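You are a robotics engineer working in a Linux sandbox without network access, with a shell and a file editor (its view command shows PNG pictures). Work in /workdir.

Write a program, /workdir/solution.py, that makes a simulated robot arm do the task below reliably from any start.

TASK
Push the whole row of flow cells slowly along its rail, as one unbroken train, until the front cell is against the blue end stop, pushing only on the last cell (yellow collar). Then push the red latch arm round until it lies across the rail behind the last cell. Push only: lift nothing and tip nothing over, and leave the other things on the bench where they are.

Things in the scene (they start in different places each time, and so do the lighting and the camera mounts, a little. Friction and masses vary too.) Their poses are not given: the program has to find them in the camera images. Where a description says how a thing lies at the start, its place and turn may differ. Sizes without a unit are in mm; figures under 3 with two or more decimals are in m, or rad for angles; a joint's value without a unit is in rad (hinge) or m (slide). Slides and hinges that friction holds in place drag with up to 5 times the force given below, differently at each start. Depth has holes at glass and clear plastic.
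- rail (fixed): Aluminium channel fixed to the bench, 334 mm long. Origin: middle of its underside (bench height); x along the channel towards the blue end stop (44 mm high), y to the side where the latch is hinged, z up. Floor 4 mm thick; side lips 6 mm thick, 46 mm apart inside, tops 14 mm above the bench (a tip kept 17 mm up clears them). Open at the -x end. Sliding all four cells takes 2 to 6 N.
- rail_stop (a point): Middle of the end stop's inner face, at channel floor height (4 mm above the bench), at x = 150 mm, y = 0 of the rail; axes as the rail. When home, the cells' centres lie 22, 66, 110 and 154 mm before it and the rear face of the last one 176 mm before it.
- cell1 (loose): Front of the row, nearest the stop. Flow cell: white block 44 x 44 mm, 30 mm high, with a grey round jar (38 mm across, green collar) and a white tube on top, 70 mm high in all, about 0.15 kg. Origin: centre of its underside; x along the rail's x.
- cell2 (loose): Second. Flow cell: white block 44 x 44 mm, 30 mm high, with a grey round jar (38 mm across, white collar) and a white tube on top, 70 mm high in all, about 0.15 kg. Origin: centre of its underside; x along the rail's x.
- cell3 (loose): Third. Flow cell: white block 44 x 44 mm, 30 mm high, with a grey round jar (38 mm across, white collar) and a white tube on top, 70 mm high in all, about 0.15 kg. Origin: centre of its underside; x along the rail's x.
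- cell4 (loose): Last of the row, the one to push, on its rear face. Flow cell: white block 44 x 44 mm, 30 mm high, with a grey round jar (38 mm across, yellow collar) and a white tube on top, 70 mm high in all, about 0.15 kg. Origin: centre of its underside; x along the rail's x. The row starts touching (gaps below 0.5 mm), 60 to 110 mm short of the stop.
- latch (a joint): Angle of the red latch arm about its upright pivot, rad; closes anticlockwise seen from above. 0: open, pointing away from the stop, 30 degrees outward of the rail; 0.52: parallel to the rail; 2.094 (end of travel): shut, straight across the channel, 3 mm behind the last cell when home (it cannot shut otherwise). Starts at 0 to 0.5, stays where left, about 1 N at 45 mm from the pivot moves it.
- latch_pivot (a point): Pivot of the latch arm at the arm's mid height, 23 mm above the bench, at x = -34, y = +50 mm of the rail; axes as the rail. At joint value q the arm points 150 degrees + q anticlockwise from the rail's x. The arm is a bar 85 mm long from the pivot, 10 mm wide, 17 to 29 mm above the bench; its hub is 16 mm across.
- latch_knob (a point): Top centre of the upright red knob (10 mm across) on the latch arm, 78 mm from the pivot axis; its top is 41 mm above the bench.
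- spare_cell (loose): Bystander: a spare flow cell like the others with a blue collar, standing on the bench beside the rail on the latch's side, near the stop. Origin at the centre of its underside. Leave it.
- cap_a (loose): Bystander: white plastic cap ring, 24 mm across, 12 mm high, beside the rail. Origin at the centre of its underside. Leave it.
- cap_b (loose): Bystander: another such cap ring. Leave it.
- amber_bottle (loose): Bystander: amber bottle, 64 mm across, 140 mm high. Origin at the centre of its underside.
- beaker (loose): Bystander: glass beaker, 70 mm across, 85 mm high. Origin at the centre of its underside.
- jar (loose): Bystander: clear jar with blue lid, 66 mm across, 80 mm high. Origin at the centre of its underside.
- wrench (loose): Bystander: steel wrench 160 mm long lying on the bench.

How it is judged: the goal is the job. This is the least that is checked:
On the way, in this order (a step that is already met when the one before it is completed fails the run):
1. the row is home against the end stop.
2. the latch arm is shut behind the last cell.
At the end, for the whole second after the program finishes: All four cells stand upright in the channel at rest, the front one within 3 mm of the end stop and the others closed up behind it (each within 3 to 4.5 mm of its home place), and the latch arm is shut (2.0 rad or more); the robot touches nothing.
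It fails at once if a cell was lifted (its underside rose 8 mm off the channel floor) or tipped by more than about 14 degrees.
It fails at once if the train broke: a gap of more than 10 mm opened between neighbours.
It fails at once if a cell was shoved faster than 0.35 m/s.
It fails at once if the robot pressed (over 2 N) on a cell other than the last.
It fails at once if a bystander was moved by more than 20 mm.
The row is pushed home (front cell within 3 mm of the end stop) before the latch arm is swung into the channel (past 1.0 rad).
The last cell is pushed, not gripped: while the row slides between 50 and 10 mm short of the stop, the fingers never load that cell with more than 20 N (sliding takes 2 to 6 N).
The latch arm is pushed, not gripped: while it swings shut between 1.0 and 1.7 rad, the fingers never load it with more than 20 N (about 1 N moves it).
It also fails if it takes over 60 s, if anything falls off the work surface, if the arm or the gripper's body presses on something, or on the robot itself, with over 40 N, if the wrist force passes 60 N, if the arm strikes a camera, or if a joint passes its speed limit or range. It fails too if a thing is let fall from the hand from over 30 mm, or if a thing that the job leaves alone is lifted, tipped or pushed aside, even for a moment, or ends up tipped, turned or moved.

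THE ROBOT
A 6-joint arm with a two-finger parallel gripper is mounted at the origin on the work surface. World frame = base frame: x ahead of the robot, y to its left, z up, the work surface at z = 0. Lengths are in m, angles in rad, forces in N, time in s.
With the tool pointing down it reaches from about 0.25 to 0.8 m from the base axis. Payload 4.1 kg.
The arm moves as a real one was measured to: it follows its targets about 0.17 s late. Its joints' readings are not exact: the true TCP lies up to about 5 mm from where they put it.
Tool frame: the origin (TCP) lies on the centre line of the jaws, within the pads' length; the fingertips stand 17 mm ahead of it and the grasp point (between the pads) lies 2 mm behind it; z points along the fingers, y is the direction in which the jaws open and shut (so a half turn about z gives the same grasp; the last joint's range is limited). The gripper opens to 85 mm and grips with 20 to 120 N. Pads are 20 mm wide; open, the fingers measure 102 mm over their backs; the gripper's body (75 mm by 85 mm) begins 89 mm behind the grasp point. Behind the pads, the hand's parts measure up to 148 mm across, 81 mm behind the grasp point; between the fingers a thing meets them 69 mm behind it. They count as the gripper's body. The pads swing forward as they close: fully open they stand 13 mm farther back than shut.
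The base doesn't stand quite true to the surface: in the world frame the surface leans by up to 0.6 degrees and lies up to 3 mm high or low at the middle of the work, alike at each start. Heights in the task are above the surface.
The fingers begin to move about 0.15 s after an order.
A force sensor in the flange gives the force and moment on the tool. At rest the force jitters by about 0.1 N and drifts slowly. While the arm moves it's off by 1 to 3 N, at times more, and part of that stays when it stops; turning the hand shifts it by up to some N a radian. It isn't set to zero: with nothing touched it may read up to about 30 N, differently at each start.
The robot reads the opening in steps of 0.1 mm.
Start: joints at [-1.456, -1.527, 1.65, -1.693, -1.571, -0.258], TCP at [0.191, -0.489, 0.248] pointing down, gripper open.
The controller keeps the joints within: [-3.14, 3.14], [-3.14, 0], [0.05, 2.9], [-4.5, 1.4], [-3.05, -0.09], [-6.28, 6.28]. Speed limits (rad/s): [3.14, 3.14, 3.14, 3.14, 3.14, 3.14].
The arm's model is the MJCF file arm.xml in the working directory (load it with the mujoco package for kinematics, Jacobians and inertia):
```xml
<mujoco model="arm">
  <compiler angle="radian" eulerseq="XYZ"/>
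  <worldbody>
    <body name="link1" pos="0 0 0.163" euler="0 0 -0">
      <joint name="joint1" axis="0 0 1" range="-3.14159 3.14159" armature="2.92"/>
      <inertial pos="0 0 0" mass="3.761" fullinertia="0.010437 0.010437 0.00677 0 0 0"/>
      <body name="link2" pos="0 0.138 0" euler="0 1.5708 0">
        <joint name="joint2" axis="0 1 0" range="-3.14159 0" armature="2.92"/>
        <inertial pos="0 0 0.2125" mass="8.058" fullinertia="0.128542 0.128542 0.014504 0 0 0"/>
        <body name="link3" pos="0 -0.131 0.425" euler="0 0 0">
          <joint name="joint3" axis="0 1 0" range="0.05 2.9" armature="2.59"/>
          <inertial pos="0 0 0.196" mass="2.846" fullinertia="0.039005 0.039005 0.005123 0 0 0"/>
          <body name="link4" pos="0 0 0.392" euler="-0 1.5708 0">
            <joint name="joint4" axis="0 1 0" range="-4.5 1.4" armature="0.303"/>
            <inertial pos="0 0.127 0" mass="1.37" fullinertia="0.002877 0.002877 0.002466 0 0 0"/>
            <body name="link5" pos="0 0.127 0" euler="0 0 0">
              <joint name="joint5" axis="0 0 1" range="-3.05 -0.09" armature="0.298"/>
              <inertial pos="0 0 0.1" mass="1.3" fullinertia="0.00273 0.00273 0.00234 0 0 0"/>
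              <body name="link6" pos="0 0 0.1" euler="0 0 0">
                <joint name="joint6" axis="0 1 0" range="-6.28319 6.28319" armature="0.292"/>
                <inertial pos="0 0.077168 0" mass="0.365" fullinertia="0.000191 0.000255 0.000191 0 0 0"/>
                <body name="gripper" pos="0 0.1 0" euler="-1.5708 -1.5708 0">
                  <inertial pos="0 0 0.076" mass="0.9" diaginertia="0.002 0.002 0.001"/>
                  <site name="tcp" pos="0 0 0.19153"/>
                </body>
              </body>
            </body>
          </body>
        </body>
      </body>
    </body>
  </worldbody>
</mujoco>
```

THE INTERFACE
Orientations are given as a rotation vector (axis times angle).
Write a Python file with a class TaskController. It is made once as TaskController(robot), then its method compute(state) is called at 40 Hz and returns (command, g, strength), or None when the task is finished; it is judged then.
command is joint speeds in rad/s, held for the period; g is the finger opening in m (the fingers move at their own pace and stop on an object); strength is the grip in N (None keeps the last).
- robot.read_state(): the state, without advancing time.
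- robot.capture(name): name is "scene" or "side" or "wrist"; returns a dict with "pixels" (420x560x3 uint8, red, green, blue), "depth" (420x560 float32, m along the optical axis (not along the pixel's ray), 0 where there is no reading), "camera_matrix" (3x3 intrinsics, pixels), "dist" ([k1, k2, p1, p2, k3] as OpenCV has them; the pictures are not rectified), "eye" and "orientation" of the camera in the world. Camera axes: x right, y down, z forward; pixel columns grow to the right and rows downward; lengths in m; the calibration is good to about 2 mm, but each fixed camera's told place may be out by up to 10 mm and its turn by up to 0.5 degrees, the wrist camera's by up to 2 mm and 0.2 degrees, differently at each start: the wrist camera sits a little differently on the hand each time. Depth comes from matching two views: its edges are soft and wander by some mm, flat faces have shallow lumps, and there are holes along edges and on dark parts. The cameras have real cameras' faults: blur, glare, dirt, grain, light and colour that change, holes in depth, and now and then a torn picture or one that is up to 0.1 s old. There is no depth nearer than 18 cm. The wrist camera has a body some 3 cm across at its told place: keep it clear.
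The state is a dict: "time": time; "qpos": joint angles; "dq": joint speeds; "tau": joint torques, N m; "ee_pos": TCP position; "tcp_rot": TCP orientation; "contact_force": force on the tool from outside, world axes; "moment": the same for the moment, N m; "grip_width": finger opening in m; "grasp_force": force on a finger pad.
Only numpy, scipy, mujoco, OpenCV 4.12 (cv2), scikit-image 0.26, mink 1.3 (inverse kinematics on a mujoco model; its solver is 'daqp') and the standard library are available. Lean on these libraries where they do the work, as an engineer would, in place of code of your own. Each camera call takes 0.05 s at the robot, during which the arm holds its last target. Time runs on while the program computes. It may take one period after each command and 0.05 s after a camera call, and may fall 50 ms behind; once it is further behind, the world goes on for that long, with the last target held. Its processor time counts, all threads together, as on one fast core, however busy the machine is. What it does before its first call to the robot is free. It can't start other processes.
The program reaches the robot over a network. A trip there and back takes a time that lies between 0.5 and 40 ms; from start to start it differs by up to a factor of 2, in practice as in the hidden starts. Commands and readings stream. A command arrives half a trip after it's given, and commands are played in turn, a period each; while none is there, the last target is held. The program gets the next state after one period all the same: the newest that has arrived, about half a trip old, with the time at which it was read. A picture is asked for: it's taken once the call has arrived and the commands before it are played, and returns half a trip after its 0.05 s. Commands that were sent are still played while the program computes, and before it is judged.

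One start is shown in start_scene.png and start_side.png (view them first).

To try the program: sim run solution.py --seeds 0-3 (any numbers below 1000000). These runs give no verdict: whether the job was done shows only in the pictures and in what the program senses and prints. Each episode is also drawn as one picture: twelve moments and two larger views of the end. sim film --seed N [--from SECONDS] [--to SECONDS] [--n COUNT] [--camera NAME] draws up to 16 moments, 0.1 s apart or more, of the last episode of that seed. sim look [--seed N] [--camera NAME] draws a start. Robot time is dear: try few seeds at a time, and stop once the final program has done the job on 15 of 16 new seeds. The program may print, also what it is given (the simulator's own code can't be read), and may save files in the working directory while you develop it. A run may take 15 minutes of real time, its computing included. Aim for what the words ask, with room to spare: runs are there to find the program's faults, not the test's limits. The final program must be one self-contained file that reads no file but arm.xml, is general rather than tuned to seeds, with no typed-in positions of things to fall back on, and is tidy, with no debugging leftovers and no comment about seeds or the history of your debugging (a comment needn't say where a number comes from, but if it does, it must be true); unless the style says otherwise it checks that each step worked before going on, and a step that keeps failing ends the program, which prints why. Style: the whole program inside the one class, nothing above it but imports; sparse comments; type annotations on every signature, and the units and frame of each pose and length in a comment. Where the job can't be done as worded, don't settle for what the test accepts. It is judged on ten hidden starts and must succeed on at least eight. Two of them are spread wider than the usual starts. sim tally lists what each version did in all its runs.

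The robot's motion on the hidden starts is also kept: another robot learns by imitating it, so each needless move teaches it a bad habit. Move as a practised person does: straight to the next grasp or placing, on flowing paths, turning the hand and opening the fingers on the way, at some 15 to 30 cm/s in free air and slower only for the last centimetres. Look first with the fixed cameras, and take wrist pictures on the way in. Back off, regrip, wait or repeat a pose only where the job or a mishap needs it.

View /workdir/start_scene.png

View /workdir/start_side.png

```bash
cd /workdir; ls -la; sim --help; sim run --help; sim look --help; sim film --help; nproc; python3 -c "import matplotlib; print(matplotlib.__version__)"
```

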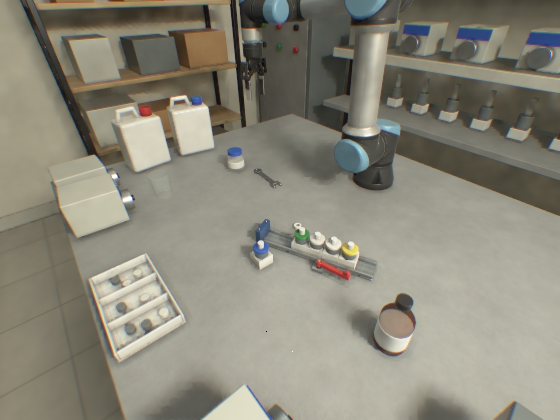

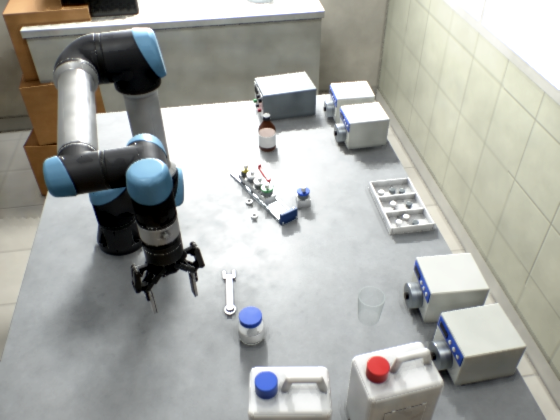

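```text
total 524
drwxr-xr-x  3 agent agent   4096 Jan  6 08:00 .
drwxr-xr-x 23 root  root    4096 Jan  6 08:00 ..
-rw-r--r--  1 agent agent   1909 Jan  1  1970 arm.xml
drwxr-xr-x  2 agent agent   4096 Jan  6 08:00 pics
-rw-r--r--  1 agent agent 255557 Jan  1  1970 start_scene.png
-rw-r--r--  1 agent agent 261375 Jan  1  1970 start_side.png
usage: sim [-h] {run,look,film,tally} ...

positional arguments:
  {run,look,film,tally}

options:
  -h, --help            show this help message and exit
usage: sim run [-h] [--seeds SEEDS] [--film] program

positional arguments:
  program

options:
  -h, --help     show this help message and exit
  --seeds SEEDS
  --film
usage: sim look [-h] [--seed SEED] [--camera CAMERA]

options:
  -h, --help       show this help message and exit
  --seed SEED
  --camera CAMERA
usage: sim film [-h] [--seed SEED] [--from START] [--to STOP] [--n N]
                [--camera CAMERA]

options:
  -h, --help       show this help message and exit
  --seed SEED
  --from START
  --to STOP
  --n N
  --camera CAMERA
4
Traceback (most recent call last):
  File "<string>", line 1, in <module>
    import matplotlib; print(matplotlib.__version__)
    ^^^^^^^^^^^^^^^^^
ModuleNotFoundError: No module named 'matplotlib'
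```

```bash
cd /workdir; mkdir -p dev; cat > dev/grab.py <<'E'
import numpy as np, pickle, time
class TaskController:
    def __init__(s, robot):
        s.r=robot
    def compute(s, st):
        d={n:s.r.capture(n) for n in ("scene","side","wrist")}
        d['state']=s.r.read_state()
        import os
        k=len([f for f in os.listdir('/workdir/dev') if f.startswith('g_')])
        pickle.dump(d,open('/workdir/dev/g_%d.pkl'%k,'wb'))
        print(k)
        for n in ("scene","side","wrist"):
            print(n,{k:np.round(v,4).tolist() for k,v in d[n].items() if k not in('pixels','depth')})
        print(d['state'])
        return None
E
sim run dev/grab.py --seeds 0-5; ls pics dev; sim look --seed 1 --camera wrist
```

```text
seed 0: ran (1.54 s)
  peaks (forces smoothed over 0.04 s; joint_speed as a share of its limit): {'wrist_N': 0.03, 'joint_speed': 0.0}
  printed:
    2
    scene {'camera_matrix': [[290.6556, 0.0, 279.5], [0.0, 290.6556, 209.5], [0.0, 0.0, 1.0]], 'dist': [0.001, -0.0002, 0.0, 0.0, 0.0], 'eye': [0.848, 0.532, 0.5942], 'orientation': [-0.7953, -2.4991, 1.167]}
    side {'camera_matrix': [[535.1267, 0.0, 278.66], [0.0, 534.7533, 213.8867], [0.0, 0.0, 1.0]], 'dist': [0.0, 0.0, 0.0, 0.0, 0.0], 'eye': [0.3154, -1.2594, 1.1167], 'orientation': [-2.2681, 0.1403, -0.0669]}
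    wrist {'camera_matrix': [[301.1312, 0.0, 279.5], [0.0, 301.14, 209.5], [0.0, 0.0, 1.0]], 'dist': [-0.1849, 0.02, 0.0, 0.0, 0.0], 'eye': [0.2041, -0.5574, 0.4189], 'orientation': [0.5706, -3.0252, -0.3538]}
    {'time': 0.225, 'qpos': array([-1.456104, -1.527096,  1.649604, -1.6932  , -1.5708  , -0.258096]), 'dq': array([ 0.00017761, -0.00073153, -0.00073551,  0.00020761,  0.00065425,
            0.00028091]), 'tau': array([ 2.11516099e-02, -2.49785187e+01, -2.29937241e+01, -2.48665954e+00,
           -3.99363517e-02, -6.21179936e-02]), 'ee_pos': array([ 0.19120865, -0.4889285 ,  0.24815472]), 'tcp_rot': array([-2.59457065e+00,  1.77125016e+00,  1.11637636e-04]), 'contact_force': array([  5.35089814,   9.76959054, -16.48392167]), 'moment': array([ 0.3132889 , -0.01017195,  0.09006048]), 'grasp_force': 0.0, 'grip_width': 0.085455}
seed 1: ran (1.52 s)
  peaks (forces smoothed over 0.04 s; joint_speed as a share of its limit): {'wrist_N': 0.03, 'joint_speed': 0.0}
  printed:
    1
    scene {'camera_matrix': [[290.6556, 0.0, 279.5], [0.0, 290.6556, 209.5], [0.0, 0.0, 1.0]], 'dist': [0.001, -0.0002, 0.0, 0.0, 0.0], 'eye': [0.8524, 0.5117, 0.5521], 'orientation': [-0.8304, -2.4715, 1.1733]}
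    side {'camera_matrix': [[535.1267, 0.0, 278.66], [0.0, 534.7533, 213.8867], [0.0, 0.0, 1.0]], 'dist': [0.0, 0.0, 0.0, 0.0, 0.0], 'eye': [0.3152, -1.2455, 1.1316], 'orientation': [-2.2761, 0.1842, -0.0496]}
    wrist {'camera_matrix': [[301.1312, 0.0, 279.5], [0.0, 301.14, 209.5], [0.0, 0.0, 1.0]], 'dist': [-0.1849, 0.02, 0.0, 0.0, 0.0], 'eye': [0.2041, -0.5574, 0.4189], 'orientation': [0.5706, -3.0252, -0.3538]}
    {'time': 0.2083, 'qpos': array([-1.456104, -1.527096,  1.649604, -1.6932  , -1.5708  , -0.258108]), 'dq': array([ 5.45059749e-04,  2.50578686e-04,  6.42046158e-04, -5.33765182e-04,
           -2.89300517e-05, -5.10131775e-04]), 'tau': array([ 1.11661582e-01, -2.48754932e+01, -2.29804876e+01, -2.44962940e+00,
           -3.03154791e-03, -4.93648648e-02]), 'ee_pos': array([ 0.19120865, -0.4889285 ,  0.24815472]), 'tcp_rot': array([-2.59458128e+00,  1.77123459e+00,  1.11636916e-04]), 'contact_force': array([ 1.29437019, -9.31779794, -4.25404771]), 'moment': array([ 0.02872647, -0.00733754,  0.01204593]), 'grasp_force': 0.0, 'grip_width': 0.085455}
seed 2: ran (1.52 s)
  peaks (forces smoothed over 0.04 s; joint_speed as a share of its limit): {'wrist_N': 0.03, 'joint_speed': 0.0}
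  printed:
    0
    scene {'camera_matrix': [[290.6556, 0.0, 279.5], [0.0, 290.6556, 209.5], [0.0, 0.0, 1.0]], 'dist': [0.001, -0.0002, 0.0, 0.0, 0.0], 'eye': [0.866, 0.5414, 0.576], 'orientation': [-0.824, -2.4896, 1.2071]}
    side {'camera_matrix': [[535.1267, 0.0, 278.66], [0.0, 534.7533, 213.8867], [0.0, 0.0, 1.0]], 'dist': [0.0, 0.0, 0.0, 0.0, 0.0], 'eye': [0.3126, -1.239, 1.154], 'orientation': [-2.2922, 0.1505, -0.0827]}
    wrist {'camera_matrix': [[301.1312, 0.0, 279.5], [0.0, 301.14, 209.5], [0.0, 0.0, 1.0]], 'dist': [-0.1849, 0.02, 0.0, 0.0, 0.0], 'eye': [0.2041, -0.5574, 0.4189], 'orientation': [0.5706, -3.0252, -0.3538]}
    {'time': 0.2167, 'qpos': array([-1.456104, -1.527108,  1.649604, -1.6932  , -1.5708  , -0.258096]), 'dq': array([ 1.69478609e-04, -2.10077163e-05, -1.24014620e-03,  7.21513727e-05,
           -5.79971676e-05,  1.69028188e-04]), 'tau': array([ 1.43158312e-01, -2.48557513e+01, -2.29325461e+01, -2.47516274e+00,
            1.10979797e-02,  4.30792136e-02]), 'ee_pos': array([ 0.19120853, -0.48892749,  0.24816081]), 'tcp_rot': array([-2.59457814e+00,  1.77125527e+00,  9.92986922e-05]), 'contact_force': array([ -0.4193659 ,  -3.37363185, -13.91202926]), 'moment': array([ 0.08709123, -0.20895895,  0.05308592]), 'grasp_force': 0.0, 'grip_width': 0.085455}
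seed 3: ran (1.53 s)
  peaks (forces smoothed over 0.04 s; joint_speed as a share of its limit): {'wrist_N': 0.03, 'joint_speed': 0.0}
  printed:
    3
    scene {'camera_matrix': [[290.6556, 0.0, 279.5], [0.0, 290.6556, 209.5], [0.0, 0.0, 1.0]], 'dist': [0.001, -0.0002, 0.0, 0.0, 0.0], 'eye': [0.8665, 0.5268, 0.5776], 'orientation': [-0.8212, -2.4893, 1.19]}
    side {'camera_matrix': [[535.1267, 0.0, 278.66], [0.0, 534.7533, 213.8867], [0.0, 0.0, 1.0]], 'dist': [0.0, 0.0, 0.0, 0.0, 0.0], 'eye': [0.2949, -1.2317, 1.1193], 'orientation': [-2.2806, 0.1504, -0.0794]}
    wrist {'camera_matrix': [[301.1312, 0.0, 279.5], [0.0, 301.14, 209.5], [0.0, 0.0, 1.0]], 'dist': [-0.1849, 0.02, 0.0, 0.0, 0.0], 'eye': [0.2041, -0.5574, 0.4189], 'orientation': [0.5706, -3.0252, -0.3538]}
    {'time': 0.225, 'qpos': array([-1.456104, -1.527096,  1.649604, -1.6932  , -1.5708  , -0.258096]), 'dq': array([-0.00058578,  0.00078455,  0.00028129,  0.0002185 , -0.00044275,
           -0.00098224]), 'tau': array([ 1.24387971e-01, -2.49275385e+01, -2.29276877e+01, -2.53452996e+00,
            4.05597719e-02,  1.00593840e-02]), 'ee_pos': array([ 0.19120865, -0.4889285 ,  0.24815472]), 'tcp_rot': array([-2.59457065e+00,  1.77125016e+00,  1.11637636e-04]), 'contact_force': array([ 4.46078993, -0.32900823,  0.31045524]), 'moment': array([-0.00904869, -0.06514394,  0.02778364]), 'grasp_force': 0.0, 'grip_width': 0.085455}
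seed 4: ran (1.52 s)
  peaks (forces smoothed over 0.04 s; joint_speed as a share of its limit): {'wrist_N': 0.03, 'joint_speed': 0.0}
  printed:
    5
    scene {'camera_matrix': [[290.6556, 0.0, 279.5], [0.0, 290.6556, 209.5], [0.0, 0.0, 1.0]], 'dist': [0.001, -0.0002, 0.0, 0.0, 0.0], 'eye': [0.8637, 0.5507, 0.5806], 'orientation': [-0.8431, -2.4522, 1.2032]}
    side {'camera_matrix': [[535.1267, 0.0, 278.66], [0.0, 534.7533, 213.8867], [0.0, 0.0, 1.0]], 'dist': [0.0, 0.0, 0.0, 0.0, 0.0], 'eye': [0.3307, -1.2739, 1.1463], 'orientation': [-2.2771, 0.1091, -0.0447]}
    wrist {'camera_matrix': [[301.1312, 0.0, 279.5], [0.0, 301.14, 209.5], [0.0, 0.0, 1.0]], 'dist': [-0.1849, 0.02, 0.0, 0.0, 0.0], 'eye': [0.2041, -0.5574, 0.4189], 'orientation': [0.5706, -3.0252, -0.3538]}
    {'time': 0.2083, 'qpos': array([-1.456104, -1.527096,  1.649592, -1.6932  , -1.5708  , -0.258096]), 'dq': array([-0.00082097,  0.00052544,  0.00077034, -0.00063985, -0.00016911,
           -0.00076901]), 'tau': array([ 6.43027608e-02, -2.48946739e+01, -2.29309343e+01, -2.55114938e+00,
            2.22504290e-02,  2.07637218e-02]), 'ee_pos': array([ 0.19120912, -0.48893255,  0.24816058]), 'tcp_rot': array([-2.59457814e+00,  1.77125527e+00,  9.92986922e-05]), 'contact_force': array([-11.35775275,  -0.7129099 ,  -3.39685567]), 'moment': array([-0.04512653,  0.30994552,  0.08432323]), 'grasp_force': 0.0, 'grip_width': 0.085455}
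seed 5: ran (1.52 s)
  peaks (forces smoothed over 0.04 s; joint_speed as a share of its limit): {'wrist_N': 0.03, 'joint_speed': 0.0}
  printed:
    4
    scene {'camera_matrix': [[290.6556, 0.0, 279.5], [0.0, 290.6556, 209.5], [0.0, 0.0, 1.0]], 'dist': [0.001, -0.0002, 0.0, 0.0, 0.0], 'eye': [0.8562, 0.5223, 0.5784], 'orientation': [-0.7481, -2.5008, 1.194]}
    side {'camera_matrix': [[535.1267, 0.0, 278.66], [0.0, 534.7533, 213.8867], [0.0, 0.0, 1.0]], 'dist': [0.0, 0.0, 0.0, 0.0, 0.0], 'eye': [0.296, -1.2491, 1.1393], 'orientation': [-2.2633, 0.1834, -0.056]}
    wrist {'camera_matrix': [[301.1312, 0.0, 279.5], [0.0, 301.14, 209.5], [0.0, 0.0, 1.0]], 'dist': [-0.1849, 0.02, 0.0, 0.0, 0.0], 'eye': [0.2041, -0.5574, 0.4189], 'orientation': [0.5706, -3.0252, -0.3538]}
    {'time': 0.2083, 'qpos': array([-1.456104, -1.527096,  1.649604, -1.6932  , -1.5708  , -0.258096]), 'dq': array([-0.00025352,  0.0012917 ,  0.0006388 , -0.00012887,  0.00014286,
           -0.00049292]), 'tau': array([ 8.04527841e-02, -2.48882671e+01, -2.29229766e+01, -2.54536169e+00,
           -6.50066323e-02, -1.88970518e-02]), 'ee_pos': array([ 0.19120865, -0.4889285 ,  0.24815472]), 'tcp_rot': array([-2.59457065e+00,  1.77125016e+00,  1.11637636e-04]), 'contact_force': array([  1.98390585, -11.47666957,  -1.99794373]), 'moment': array([-0.77549545, -0.08559199, -0.33799248]), 'grasp_force': 0.0, 'grip_width': 0.085455}
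6 run
dev:
g_0.pkl
g_1.pkl
g_2.pkl
g_3.pkl
g_4.pkl
g_5.pkl
grab.py

pics:
picture: /workdir/pics/look_1.png
```

```bash
cd /workdir; cat > dev/v.py <<'E'
import pickle,cv2,numpy as np
for n in ('scene','side'):
    ims=[pickle.load(open(f'dev/g_{i}.pkl','rb'))[n]['pixels'][...,::-1] for i in range(6)]
    cv2.imwrite(f'dev/{n}.png',np.vstack([np.hstack(ims[:3]),np.hstack(ims[3:])]))
E
python3 dev/v.py
```

View /workdir/dev/scene.png

View /workdir/dev/side.png

View /workdir/pics/look_1.png

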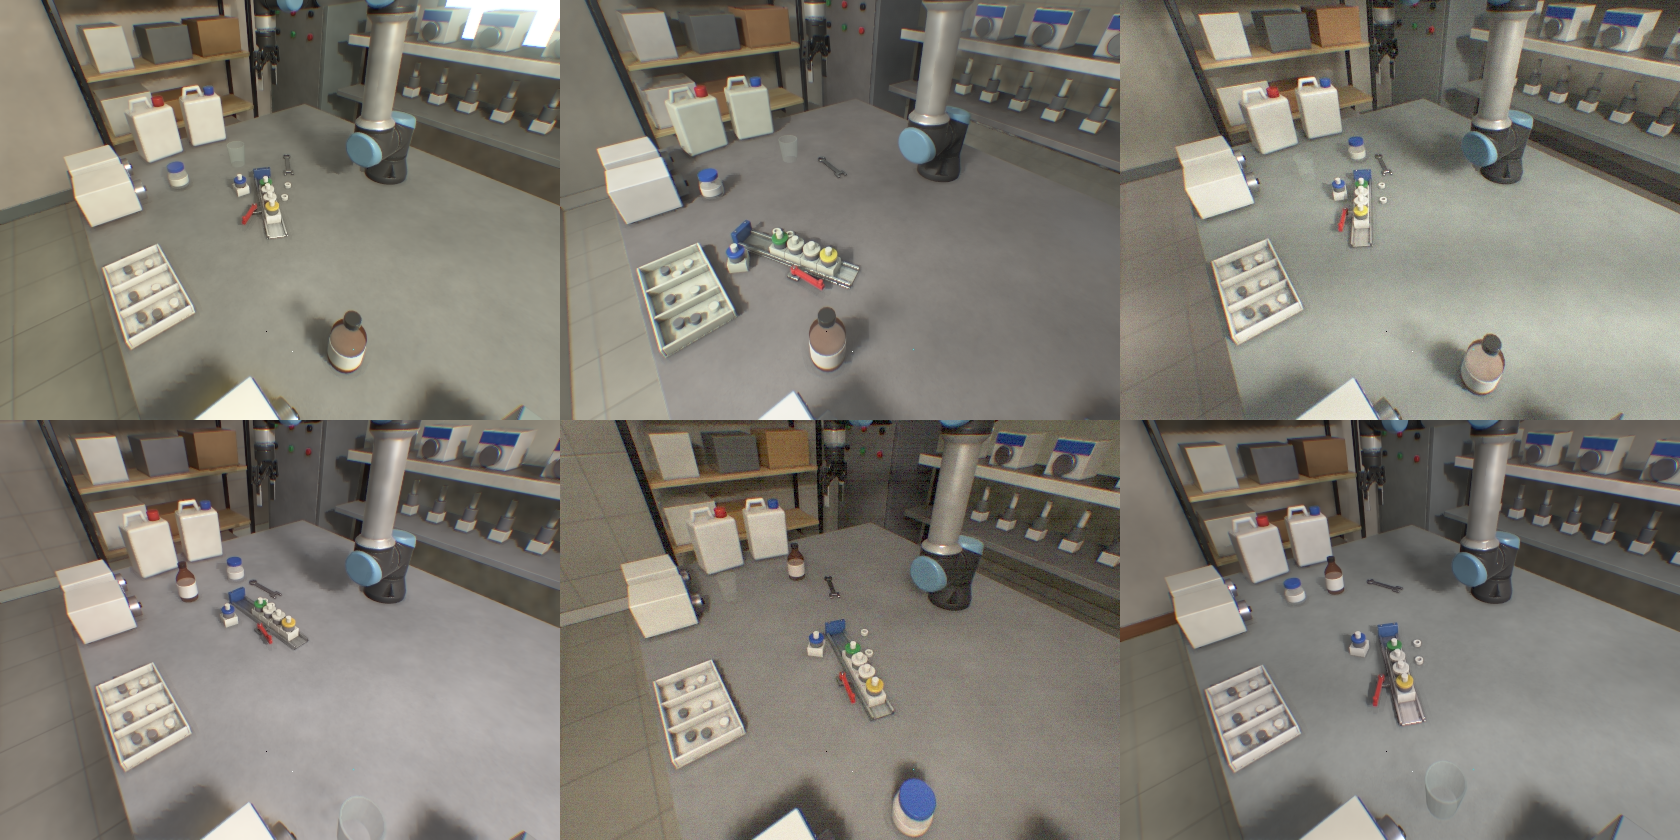

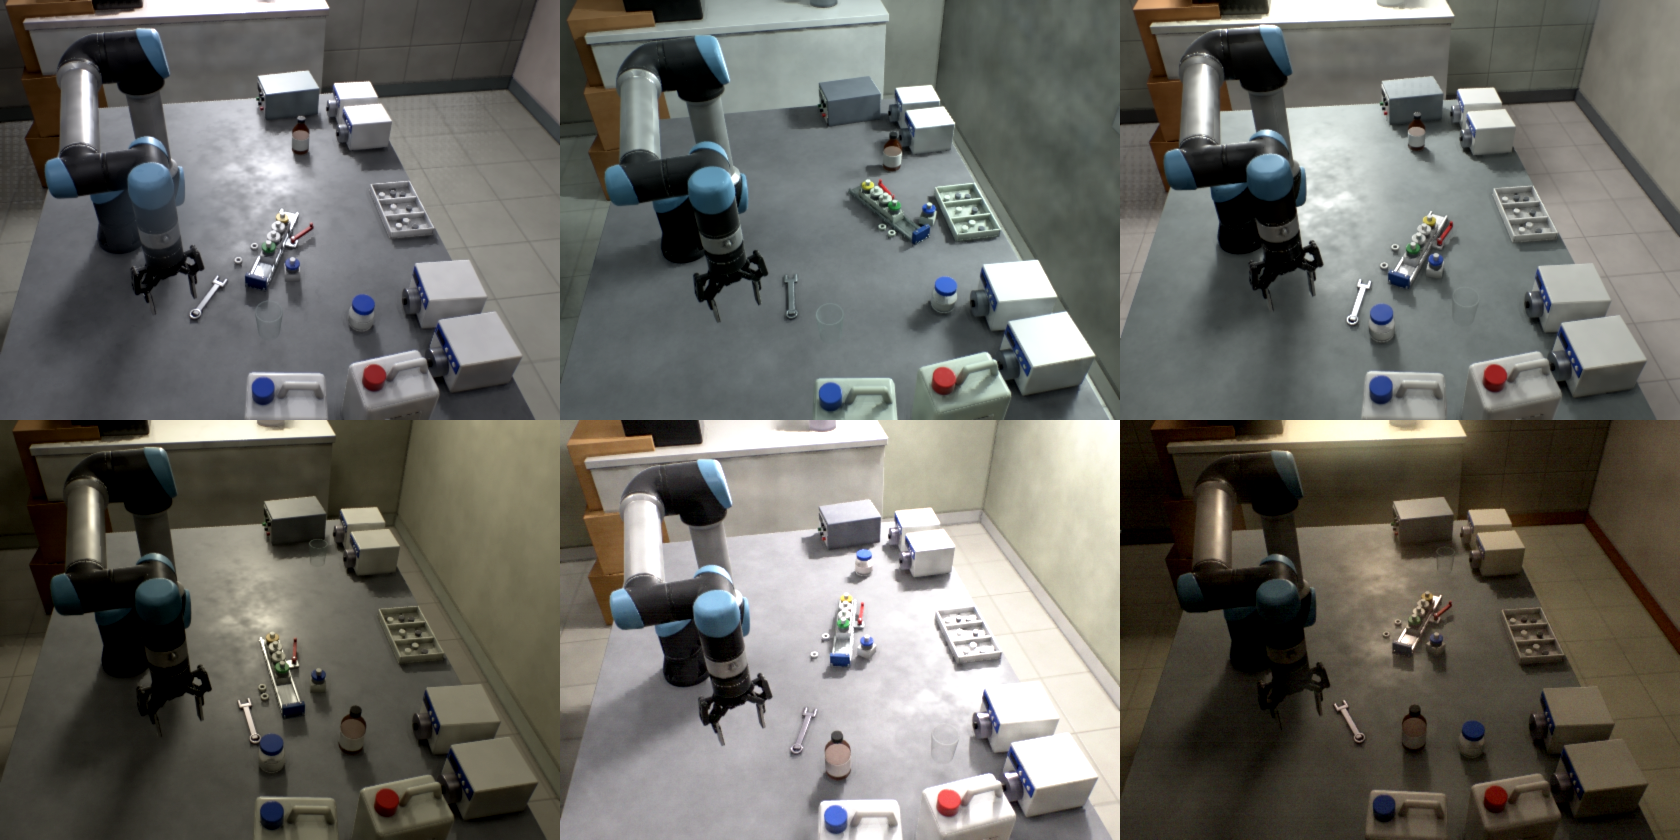

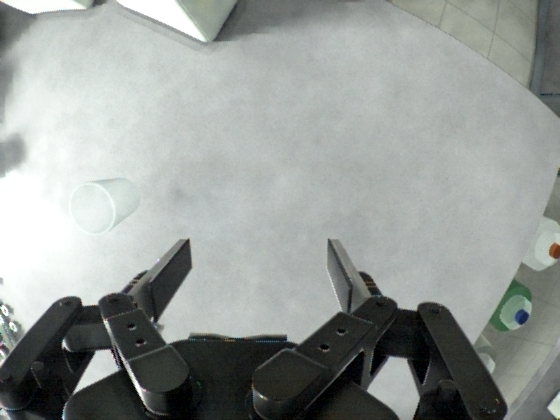

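```bash
cd /workdir; cat > dev/v2.py <<'E'
import pickle,cv2,numpy as np
from scipy.spatial.transform import Rotation as R
d=pickle.load(open('dev/g_0.pkl','rb'))
Rt=R.from_rotvec(d['state']['tcp_rot']).as_matrix();Rc=R.from_rotvec(d['wrist']['orientation']).as_matrix()
print(Rt.round(3));print(Rt.T@(d['wrist']['eye']-d['state']['ee_pos']),(Rt.T@Rc).round(3))
def cloud(c):
    u,v=np.meshgrid(np.arange(560.),np.arange(420.))
    n=cv2.undistortPoints(np.stack([u,v],-1).reshape(-1,1,2),np.array(c['camera_matrix']),np.array(c['dist'])).reshape(420,560,2)
    P=np.dstack([n,np.ones((420,560))])*c['depth'][...,None]
    return P@R.from_rotvec(c['orientation']).as_matrix().T+c['eye']
rows=[]
cen={'scene':[(265,205),(235,255),(240,205),(265,200),(295,250),(280,250)],'side':[(275,250),(330,210),(300,250),(285,255),(290,210),(305,205)]}
for n in cen:
    a=[];b=[]
    for i in range(6):
        c=pickle.load(open(f'dev/g_{i}.pkl','rb'))[n]
        u,v=cen[n][i];s=np.s_[v-70:v+70,u-70:u+70]
        z=cloud(c)[...,2]
        h=cv2.applyColorMap(np.clip((z+.02)/.1*255,0,255).astype('u1'),cv2.COLORMAP_TURBO);h[c['depth']==0]=0
        a.append(cv2.resize(c['pixels'][s][...,::-1],None,fx=2.3,fy=2.3,interpolation=cv2.INTER_CUBIC));b.append(cv2.resize(h[s],None,fx=2.3,fy=2.3,interpolation=0))
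    rows+=[np.hstack(a),np.hstack(b)]
cv2.imwrite('dev/o.png',np.vstack(rows))
E
python3 dev/v2.py
```

View /workdir/dev/o.png

```text
[[ 0.364 -0.931 -0.   ]
 [-0.931 -0.364  0.   ]
 [-0.    -0.    -1.   ]]
[ 0.06846011  0.01288812 -0.17074318] [[ 0.    -0.973 -0.231]
 [ 1.     0.    -0.   ]
 [ 0.    -0.231  0.973]]
```

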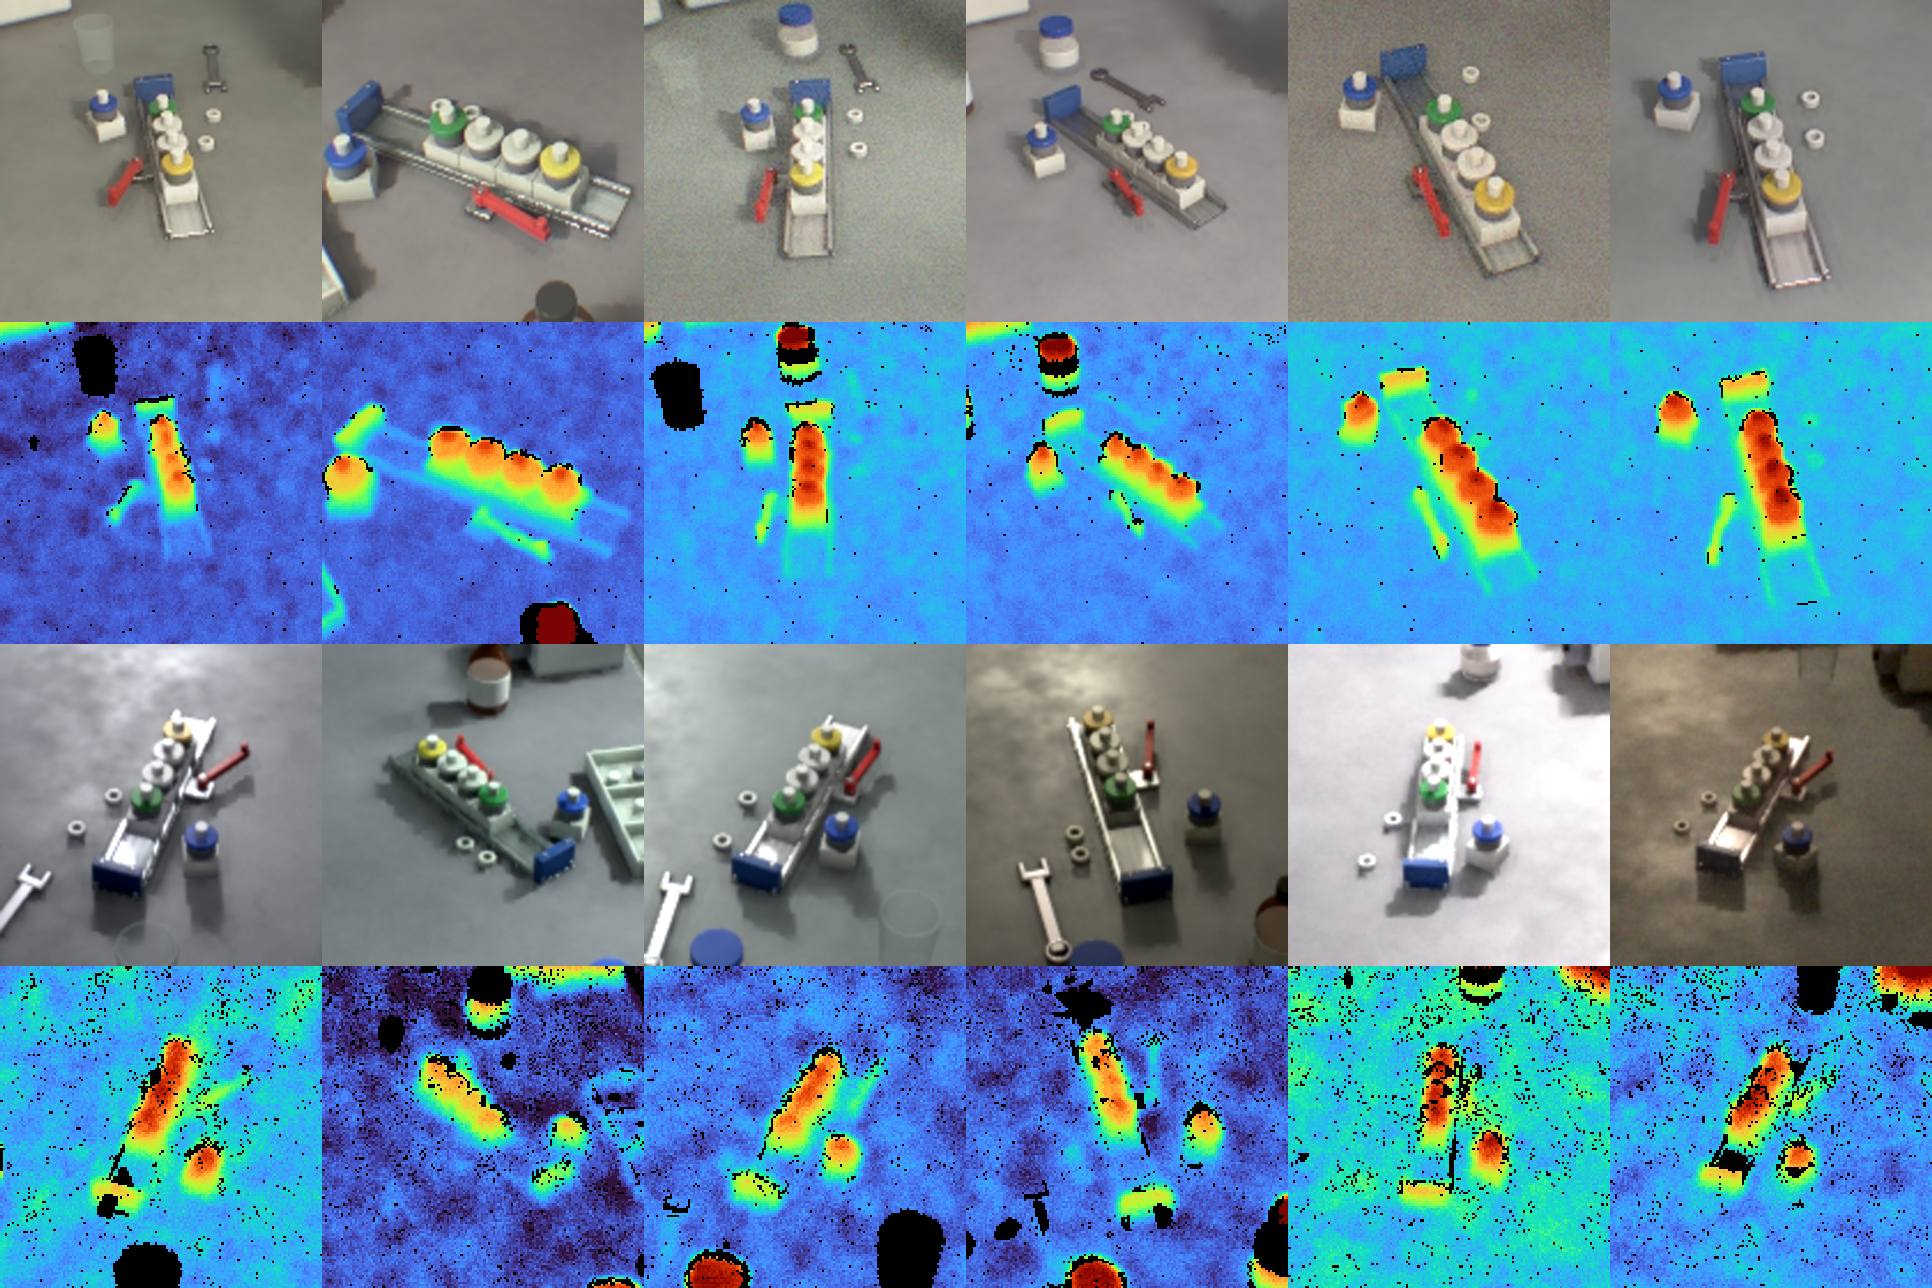

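```bash
cd /workdir; cat > dev/c.py <<'E'
import pickle,cv2,numpy as np,time
from scipy.spatial.transform import Rotation as R
def rays(c):
    u,v=np.meshgrid(np.arange(560.),np.arange(420.))
    n=cv2.undistortPoints(np.stack([u,v],-1).reshape(-1,1,2),np.array(c['camera_matrix']),np.array(c['dist'])).reshape(420,560,2)
    return np.dstack([n,np.ones((420,560))])@R.from_rotvec(c['orientation']).as_matrix().T
def prep(c):
    r=rays(c);P=r*c['depth'][...,None]+c['eye']
    ok=(c['depth']>0)&(np.abs(P[...,2])<.025)&(np.hypot(P[...,0]-.45,P[...,1])<.4)
    Q=P[ok][::7];k=np.ones(len(Q),bool);A=np.c_[Q[:,:2],np.ones(len(Q))]
    for i in range(4):
        pl=np.linalg.lstsq(A[k],Q[k,2],rcond=None)[0];e=Q[:,2]-A@pl;k=np.abs(e)<3*np.median(np.abs(e))
    h=P[...,2]-P[...,:2]@pl[:2]-pl[2]
    g=np.median(c['pixels'][ok][::7],0)
    im=cv2.GaussianBlur(c['pixels'].astype('f4'),(0,0),.8)/g.astype('f4')
    return r,P,h,pl,cv2.cvtColor(im,cv2.COLOR_RGB2HSV),g
if __name__=='__main__':
  for i in range(6):
    d=pickle.load(open(f'dev/g_{i}.pkl','rb'))
    for n in('scene','side'):
        c=d[n];r,P,h,pl,hsv,g=prep(c)
        print(i,n,pl.round(4),g)
        for name,lo,hi in(('y',25,75),('g',85,175),('r',340,380),('b',200,255)):
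            m=((hsv[...,0]-lo)%360<hi-lo)&(hsv[...,1]>.33)&(c['depth']>0)&(h>.01)&(h<.09)&(np.hypot(P[...,0]-.45,P[...,1])<.45)
            N,lab,st,_=cv2.connectedComponentsWithStats(m.astype('u1'))
            for j in range(1,N):
                if st[j,4]>15: k=lab==j;print('    ',name,st[j,4],np.median(P[k],0)[:2].round(3),np.median(h[k]).round(3),np.median(hsv[k],0).round(2))
E
python3 dev/c.py
```

```text
0 scene [-0.0019  0.0057 -0.0088] [144. 142. 128.]
     y 84 [ 0.494 -0.026] 0.055 [45.95  0.5   1.39]
     r 109 [ 0.545 -0.076] 0.024 [1.31 0.55 1.11]
     b 84 [ 0.642 -0.386] 0.076 [228.95   0.51   1.16]
     b 111 [ 0.391 -0.245] 0.029 [222.38   0.47   0.93]
     b 53 [ 0.493 -0.213] 0.053 [228.1    0.48   1.06]
0 side [ 0.0045 -0.0002  0.0025] [135. 136. 141.]
     g 36 [ 0.442 -0.168] 0.054 [132.53   0.44   0.42]
     r 62 [ 0.557 -0.075] 0.018 [354.8    0.43   0.78]
     b 27 [ 0.007 -0.053] 0.079 [2.1035e+02 3.5000e-01 1.5000e-01]
     b 95 [ 0.502 -0.236] 0.052 [228.39   0.49   0.8 ]
     b 111 [ 0.401 -0.259] 0.026 [227.35   0.84   0.25]
     b 110 [ 0.65  -0.388] 0.069 [226.74   0.67   1.08]
1 scene [-0.001   0.0024 -0.0081] [129. 125. 120.]
     y 153 [0.599 0.14 ] 0.056 [58.46  0.47  1.66]
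     g 98 [0.664 0.029] 0.059 [131.09   0.42   1.18]
     r 260 [0.655 0.14 ] 0.025 [357.49   0.55   1.56]
     b 175 [ 0.71  -0.334] 0.079 [222.19   0.62   1.41]
     b 405 [ 0.735 -0.076] 0.042 [219.37   0.48   1.09]
     b 17 [0.817 0.056] 0.018 [217.98   0.35   1.09]
1 side [-0.0048 -0.0021 -0.0079] [116. 125. 126.]
     y 69 [0.588 0.125] 0.053 [55.58  0.54  1.36]
     g 71 [0.647 0.007] 0.057 [130.49   0.52   0.82]
     r 69 [0.649 0.143] 0.028 [4.24 0.57 1.5 ]
     b 81 [ 0.753 -0.021] 0.048 [222.08   0.63   1.  ]
     b 177 [ 0.71  -0.097] 0.028 [218.37   0.67   0.66]
     b 228 [ 0.699 -0.351] 0.076 [223.07   0.65   1.69]
2 scene [-0.0081  0.0029  0.0062] [160. 162. 151.]
     y 87 [ 0.565 -0.046] 0.056 [50.38  0.47  1.38]
     r 115 [ 0.606 -0.081] 0.023 [8.8  0.53 1.11]
     b 91 [ 0.385 -0.397] 0.078 [225.58   0.56   0.95]
     b 134 [ 0.441 -0.246] 0.031 [223.97   0.45   0.96]
     b 49 [ 0.552 -0.208] 0.051 [225.9    0.48   1.1 ]
2 side [-0.0079  0.001  -0.0013] [144. 152. 149.]
     y 64 [ 0.562 -0.054] 0.055 [47.36  0.55  1.07]
     g 74 [ 0.495 -0.168] 0.052 [126.42   0.42   0.62]
     r 125 [ 0.603 -0.074] 0.023 [1.01 0.59 0.77]
     b 121 [ 0.548 -0.218] 0.051 [226.71   0.6    0.76]
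     b 208 [ 0.44  -0.254] 0.029 [220.06   0.8    0.38]
     b 310 [ 0.377 -0.414] 0.078 [227.75   0.54   1.08]
3 scene [-0.0007 -0.0052 -0.0025] [159. 155. 153.]
     y 94 [ 0.452 -0.004] 0.057 [43.28  0.51  1.24]
     g 35 [ 0.465 -0.134] 0.056 [124.14   0.4    0.84]
     r 95 [ 0.508 -0.048] 0.024 [2.04 0.54 0.95]
     b 101 [ 0.397 -0.414] 0.079 [225.57   0.56   0.9 ]
     b 159 [ 0.472 -0.273] 0.028 [220.04   0.51   0.85]
     b 57 [ 0.558 -0.175] 0.049 [225.86   0.47   0.91]
3 side [ 0.0017 -0.0097 -0.0102] [106. 103.  92.]
     y 41 [ 0.441 -0.029] 0.059 [41.55  0.37  1.28]
     g 51 [ 0.458 -0.163] 0.051 [111.68   0.47   0.46]
     r 19 [ 0.519 -0.012] 0.015 [4.92 0.44 1.07]
     r 25 [ 0.51  -0.078] 0.016 [5.3  0.44 0.81]
     b 87 [ 0.556 -0.195] 0.047 [228.18   0.53   0.57]
     b 163 [ 0.468 -0.292] 0.035 [2.3457e+02 9.3000e-01 1.8000e-01]
     b 251 [ 0.394 -0.427] 0.081 [227.22   0.55   0.87]
4 scene [-0.0062 -0.006   0.0067] [137. 130. 120.]
     y 165 [0.535 0.206] 0.057 [46.94  0.52  1.43]
     g 79 [0.509 0.075] 0.058 [131.1    0.44   1.04]
     r 183 [0.57  0.149] 0.025 [2.51 0.57 1.21]
     b 208 [ 0.47  -0.057] 0.031 [219.26   0.54   0.99]
     b 98 [ 0.561 -0.015] 0.051 [224.27   0.57   1.12]
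     b 58 [0.625 0.41 ] 0.079 [224.71   0.58   1.44]
4 side [-0.0001  0.0028  0.0096] [216. 212. 216.]
     y 36 [0.521 0.196] 0.053 [52.93  0.43  1.12]
     g 48 [0.489 0.06 ] 0.052 [131.58   0.46   0.76]
     b 31 [0.624 0.408] 0.076 [223.39   0.56   1.05]
     b 76 [ 0.544 -0.03 ] 0.046 [227.21   0.47   0.83]
     b 176 [ 0.456 -0.068] 0.026 [221.21   0.69   0.42]
5 scene [-0.0075 -0.0017  0.0081] [133. 133. 130.]
     y 159 [0.573 0.189] 0.057 [43.79  0.52  1.42]
     g 52 [0.516 0.07 ] 0.059 [127.52   0.4    0.91]
     r 156 [0.615 0.139] 0.025 [0.54 0.56 1.14]
     b 84 [ 0.605 -0.401] 0.075 [224.39   0.59   1.04]
     b 198 [ 0.461 -0.029] 0.03 [219.69   0.49   1.04]
     b 87 [ 0.573 -0.019] 0.053 [224.19   0.52   1.07]
5 side [-0.0045  0.0016  0.0029] [88. 80. 66.]
     y 32 [0.562 0.171] 0.059 [41.53  0.41  1.34]
     r 61 [0.607 0.138] 0.021 [6.48 0.48 1.03]
     b 45 [ 0.56 -0.04] 0.051 [233.27   0.43   1.06]
     b 154 [ 0.591 -0.409] 0.07 [227.3    0.74   1.04]
```

```bash
cd /workdir; cat > dev/look.py <<'E'
import numpy as np, pickle, cv2, mujoco, mink, time
from scipy.spatial.transform import Rotation as R, Slerp
from scipy.interpolate import BSpline
exec(open('/workdir/dev/c.py').read().split("if __name__")[0])
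class TaskController:
    def __init__(s, robot):
        s.m=mujoco.MjModel.from_xml_path('arm.xml');s.c=mink.Configuration(s.m)
        s.task=mink.FrameTask('tcp','site',1.,.3);s.r=robot;s.g=s.run();s.log=[]
    def compute(s,st):
        s.st=st
        return next(s.g,None)
    def step(s,p,rot):
        s.task.set_target(mink.SE3.from_rotation_and_translation(mink.SO3.from_matrix(rot),p))
        v=mink.solve_ik(s.c,[s.task],.025,'daqp',1e-8);s.c.integrate_inplace(v,.025)
        s.log.append((s.st['time'],*p,*s.st['ee_pos'],*s.st['contact_force'],*(s.c.q-s.st['qpos'])))
        return v,0.,20.
    def run(s):
        d={n:s.r.capture(n) for n in('scene','side')}
        c=d['scene'];r,P,h,pl,hsv,g=prep(c)
        ok=(c['depth']>0)&(np.hypot(P[...,0]-.45,P[...,1])<.45)&(h>.042)&(h<.08)
        y=np.median(P[ok&(hsv[...,0]>25)&(hsv[...,0]<75)&(hsv[...,1]>.35)],0)[:2]
        T=P[ok][:,:2]-y;an=np.radians(np.arange(0,360,2.));a=T@np.array([np.cos(an),np.sin(an)]);b=T@np.array([-np.sin(an),np.cos(an)])
        yaw=an[np.argmax(((a>.02)&(a<.15)*1*np.ones_like(a,bool)).astype(float).__mul__(np.exp(-(b/.015)**2)).sum(0))]
        s.c.update(s.st['qpos']);p0=s.st['ee_pos'];R0=R.from_rotvec(s.st['tcp_rot'])
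        R1=R.from_euler('z',yaw)*R.from_euler('y',-10,degrees=True)*R.from_euler('x',np.pi)
        e=np.array([np.cos(yaw),np.sin(yaw),0]);p1=np.r_[y,.11]-e*.062
        C=np.array([p0,p0*.6+p1*.4+[0,0,.05],[*p1[:2],.24],p1]);sp=BSpline([0]*4+[1]*4,C,3);sl=Slerp([0,1],R.concatenate([R0,R1]))
        for t in np.linspace(0,1,130):
            u=t*t*(3-2*t);yield s.step(sp(u),sl(u).as_matrix())
        d['w']=[]
        for k in range(3):
            for i in range(6): yield s.step(p1,R1.as_matrix())
            d['w'].append((s.r.capture('wrist'),s.r.read_state()))
        d['log']=np.array(s.log);d['coarse']=(y,yaw)
        print(y,np.degrees(yaw),d['log'][-1].round(4))
        pickle.dump(d,open('/workdir/dev/w_%d_%d.pkl'%(y[0]*1e3,y[1]*1e3),'wb'))
E
sim run dev/look.py --seeds 6-11
cat > dev/v3.py <<'E'
import pickle,cv2,numpy as np,glob
ims=[pickle.load(open(f,'rb'))['w'][-1][0]['pixels'][...,::-1] for f in sorted(glob.glob('dev/w_*.pkl'))]
cv2.imwrite('dev/o.png',np.vstack([np.hstack(ims[:3]),np.hstack(ims[3:6])]))
E
python3 dev/v3.py
```

View /workdir/dev/o.png

```text
seed 6: ran (5.4 s)
  peaks (forces smoothed over 0.04 s; joint_speed as a share of its limit): {'wrist_N': 0.57, 'joint_speed': 0.41}
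  printed:
    [0.5170531  0.03181887] 262.0 [ 3.9833  0.5257  0.0932  0.11    0.5257  0.0932  0.11   -3.6579 11.0818
      0.9152 -0.      0.      0.     -0.     -0.      0.    ]
seed 7: ran (5.38 s)
  peaks (forces smoothed over 0.04 s; joint_speed as a share of its limit): {'wrist_N': 0.71, 'joint_speed': 0.51}
  printed:
    [0.61592469 0.19466207] 252.0 [  3.9667   0.6351   0.2536   0.11     0.6351   0.2536   0.11     2.6214
     -10.4457   1.0026  -0.       0.       0.      -0.      -0.       0.    ]
seed 8: ran (5.38 s)
  peaks (forces smoothed over 0.04 s; joint_speed as a share of its limit): {'wrist_N': 0.56, 'joint_speed': 0.35}
  printed:
    [0.51825469 0.0426752 ] 288.0 [ 3.9667  0.4991  0.1016  0.11    0.4991  0.1016  0.11   -0.3898  1.1365
      9.0774 -0.      0.      0.     -0.     -0.      0.    ]
seed 9: ran (5.34 s)
  peaks (forces smoothed over 0.04 s; joint_speed as a share of its limit): {'wrist_N': 0.48, 'joint_speed': 0.3}
  printed:
    [ 0.42452583 -0.02967968] 288.0 [ 3.9417  0.4054  0.0293  0.11    0.4054  0.0293  0.11   -5.1465 -3.5763
     -6.668   0.      0.      0.     -0.      0.      0.    ]
seed 10: ran (5.48 s, 0.06 s of it while the program computed)
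  peaks (forces smoothed over 0.04 s; joint_speed as a share of its limit): {'wrist_N': 0.61, 'joint_speed': 0.44}
  printed:
    [0.62775657 0.03236421] 246.00000000000003 [ 3.9917  0.653   0.089   0.11    0.653   0.089   0.11    4.0167 17.9215
     10.3685 -0.      0.      0.     -0.     -0.      0.    ]
seed 11: ran (5.43 s, 0.05 s of it while the program computed)
  peaks (forces smoothed over 0.04 s; joint_speed as a share of its limit): {'wrist_N': 0.55, 'joint_speed': 0.43}
  printed:
    [ 0.54042174 -0.01100449] 239.99999999999997 [ 4.0167  0.5714  0.0427  0.11    0.5714  0.0427  0.11   -8.5349  6.6403
     -4.8945  0.      0.      0.     -0.     -0.      0.    ]
seed 6 drawn, picture: /workdir/pics/film_12_6.png
seed 7 drawn, picture: /workdir/pics/film_12_7.png
seed 8 drawn, picture: /workdir/pics/film_12_8.png
seed 9 drawn, picture: /workdir/pics/film_12_9.png
seed 10 drawn, picture: /workdir/pics/film_12_10.png
seed 11 drawn, picture: /workdir/pics/film_12_11.png
6 run
```

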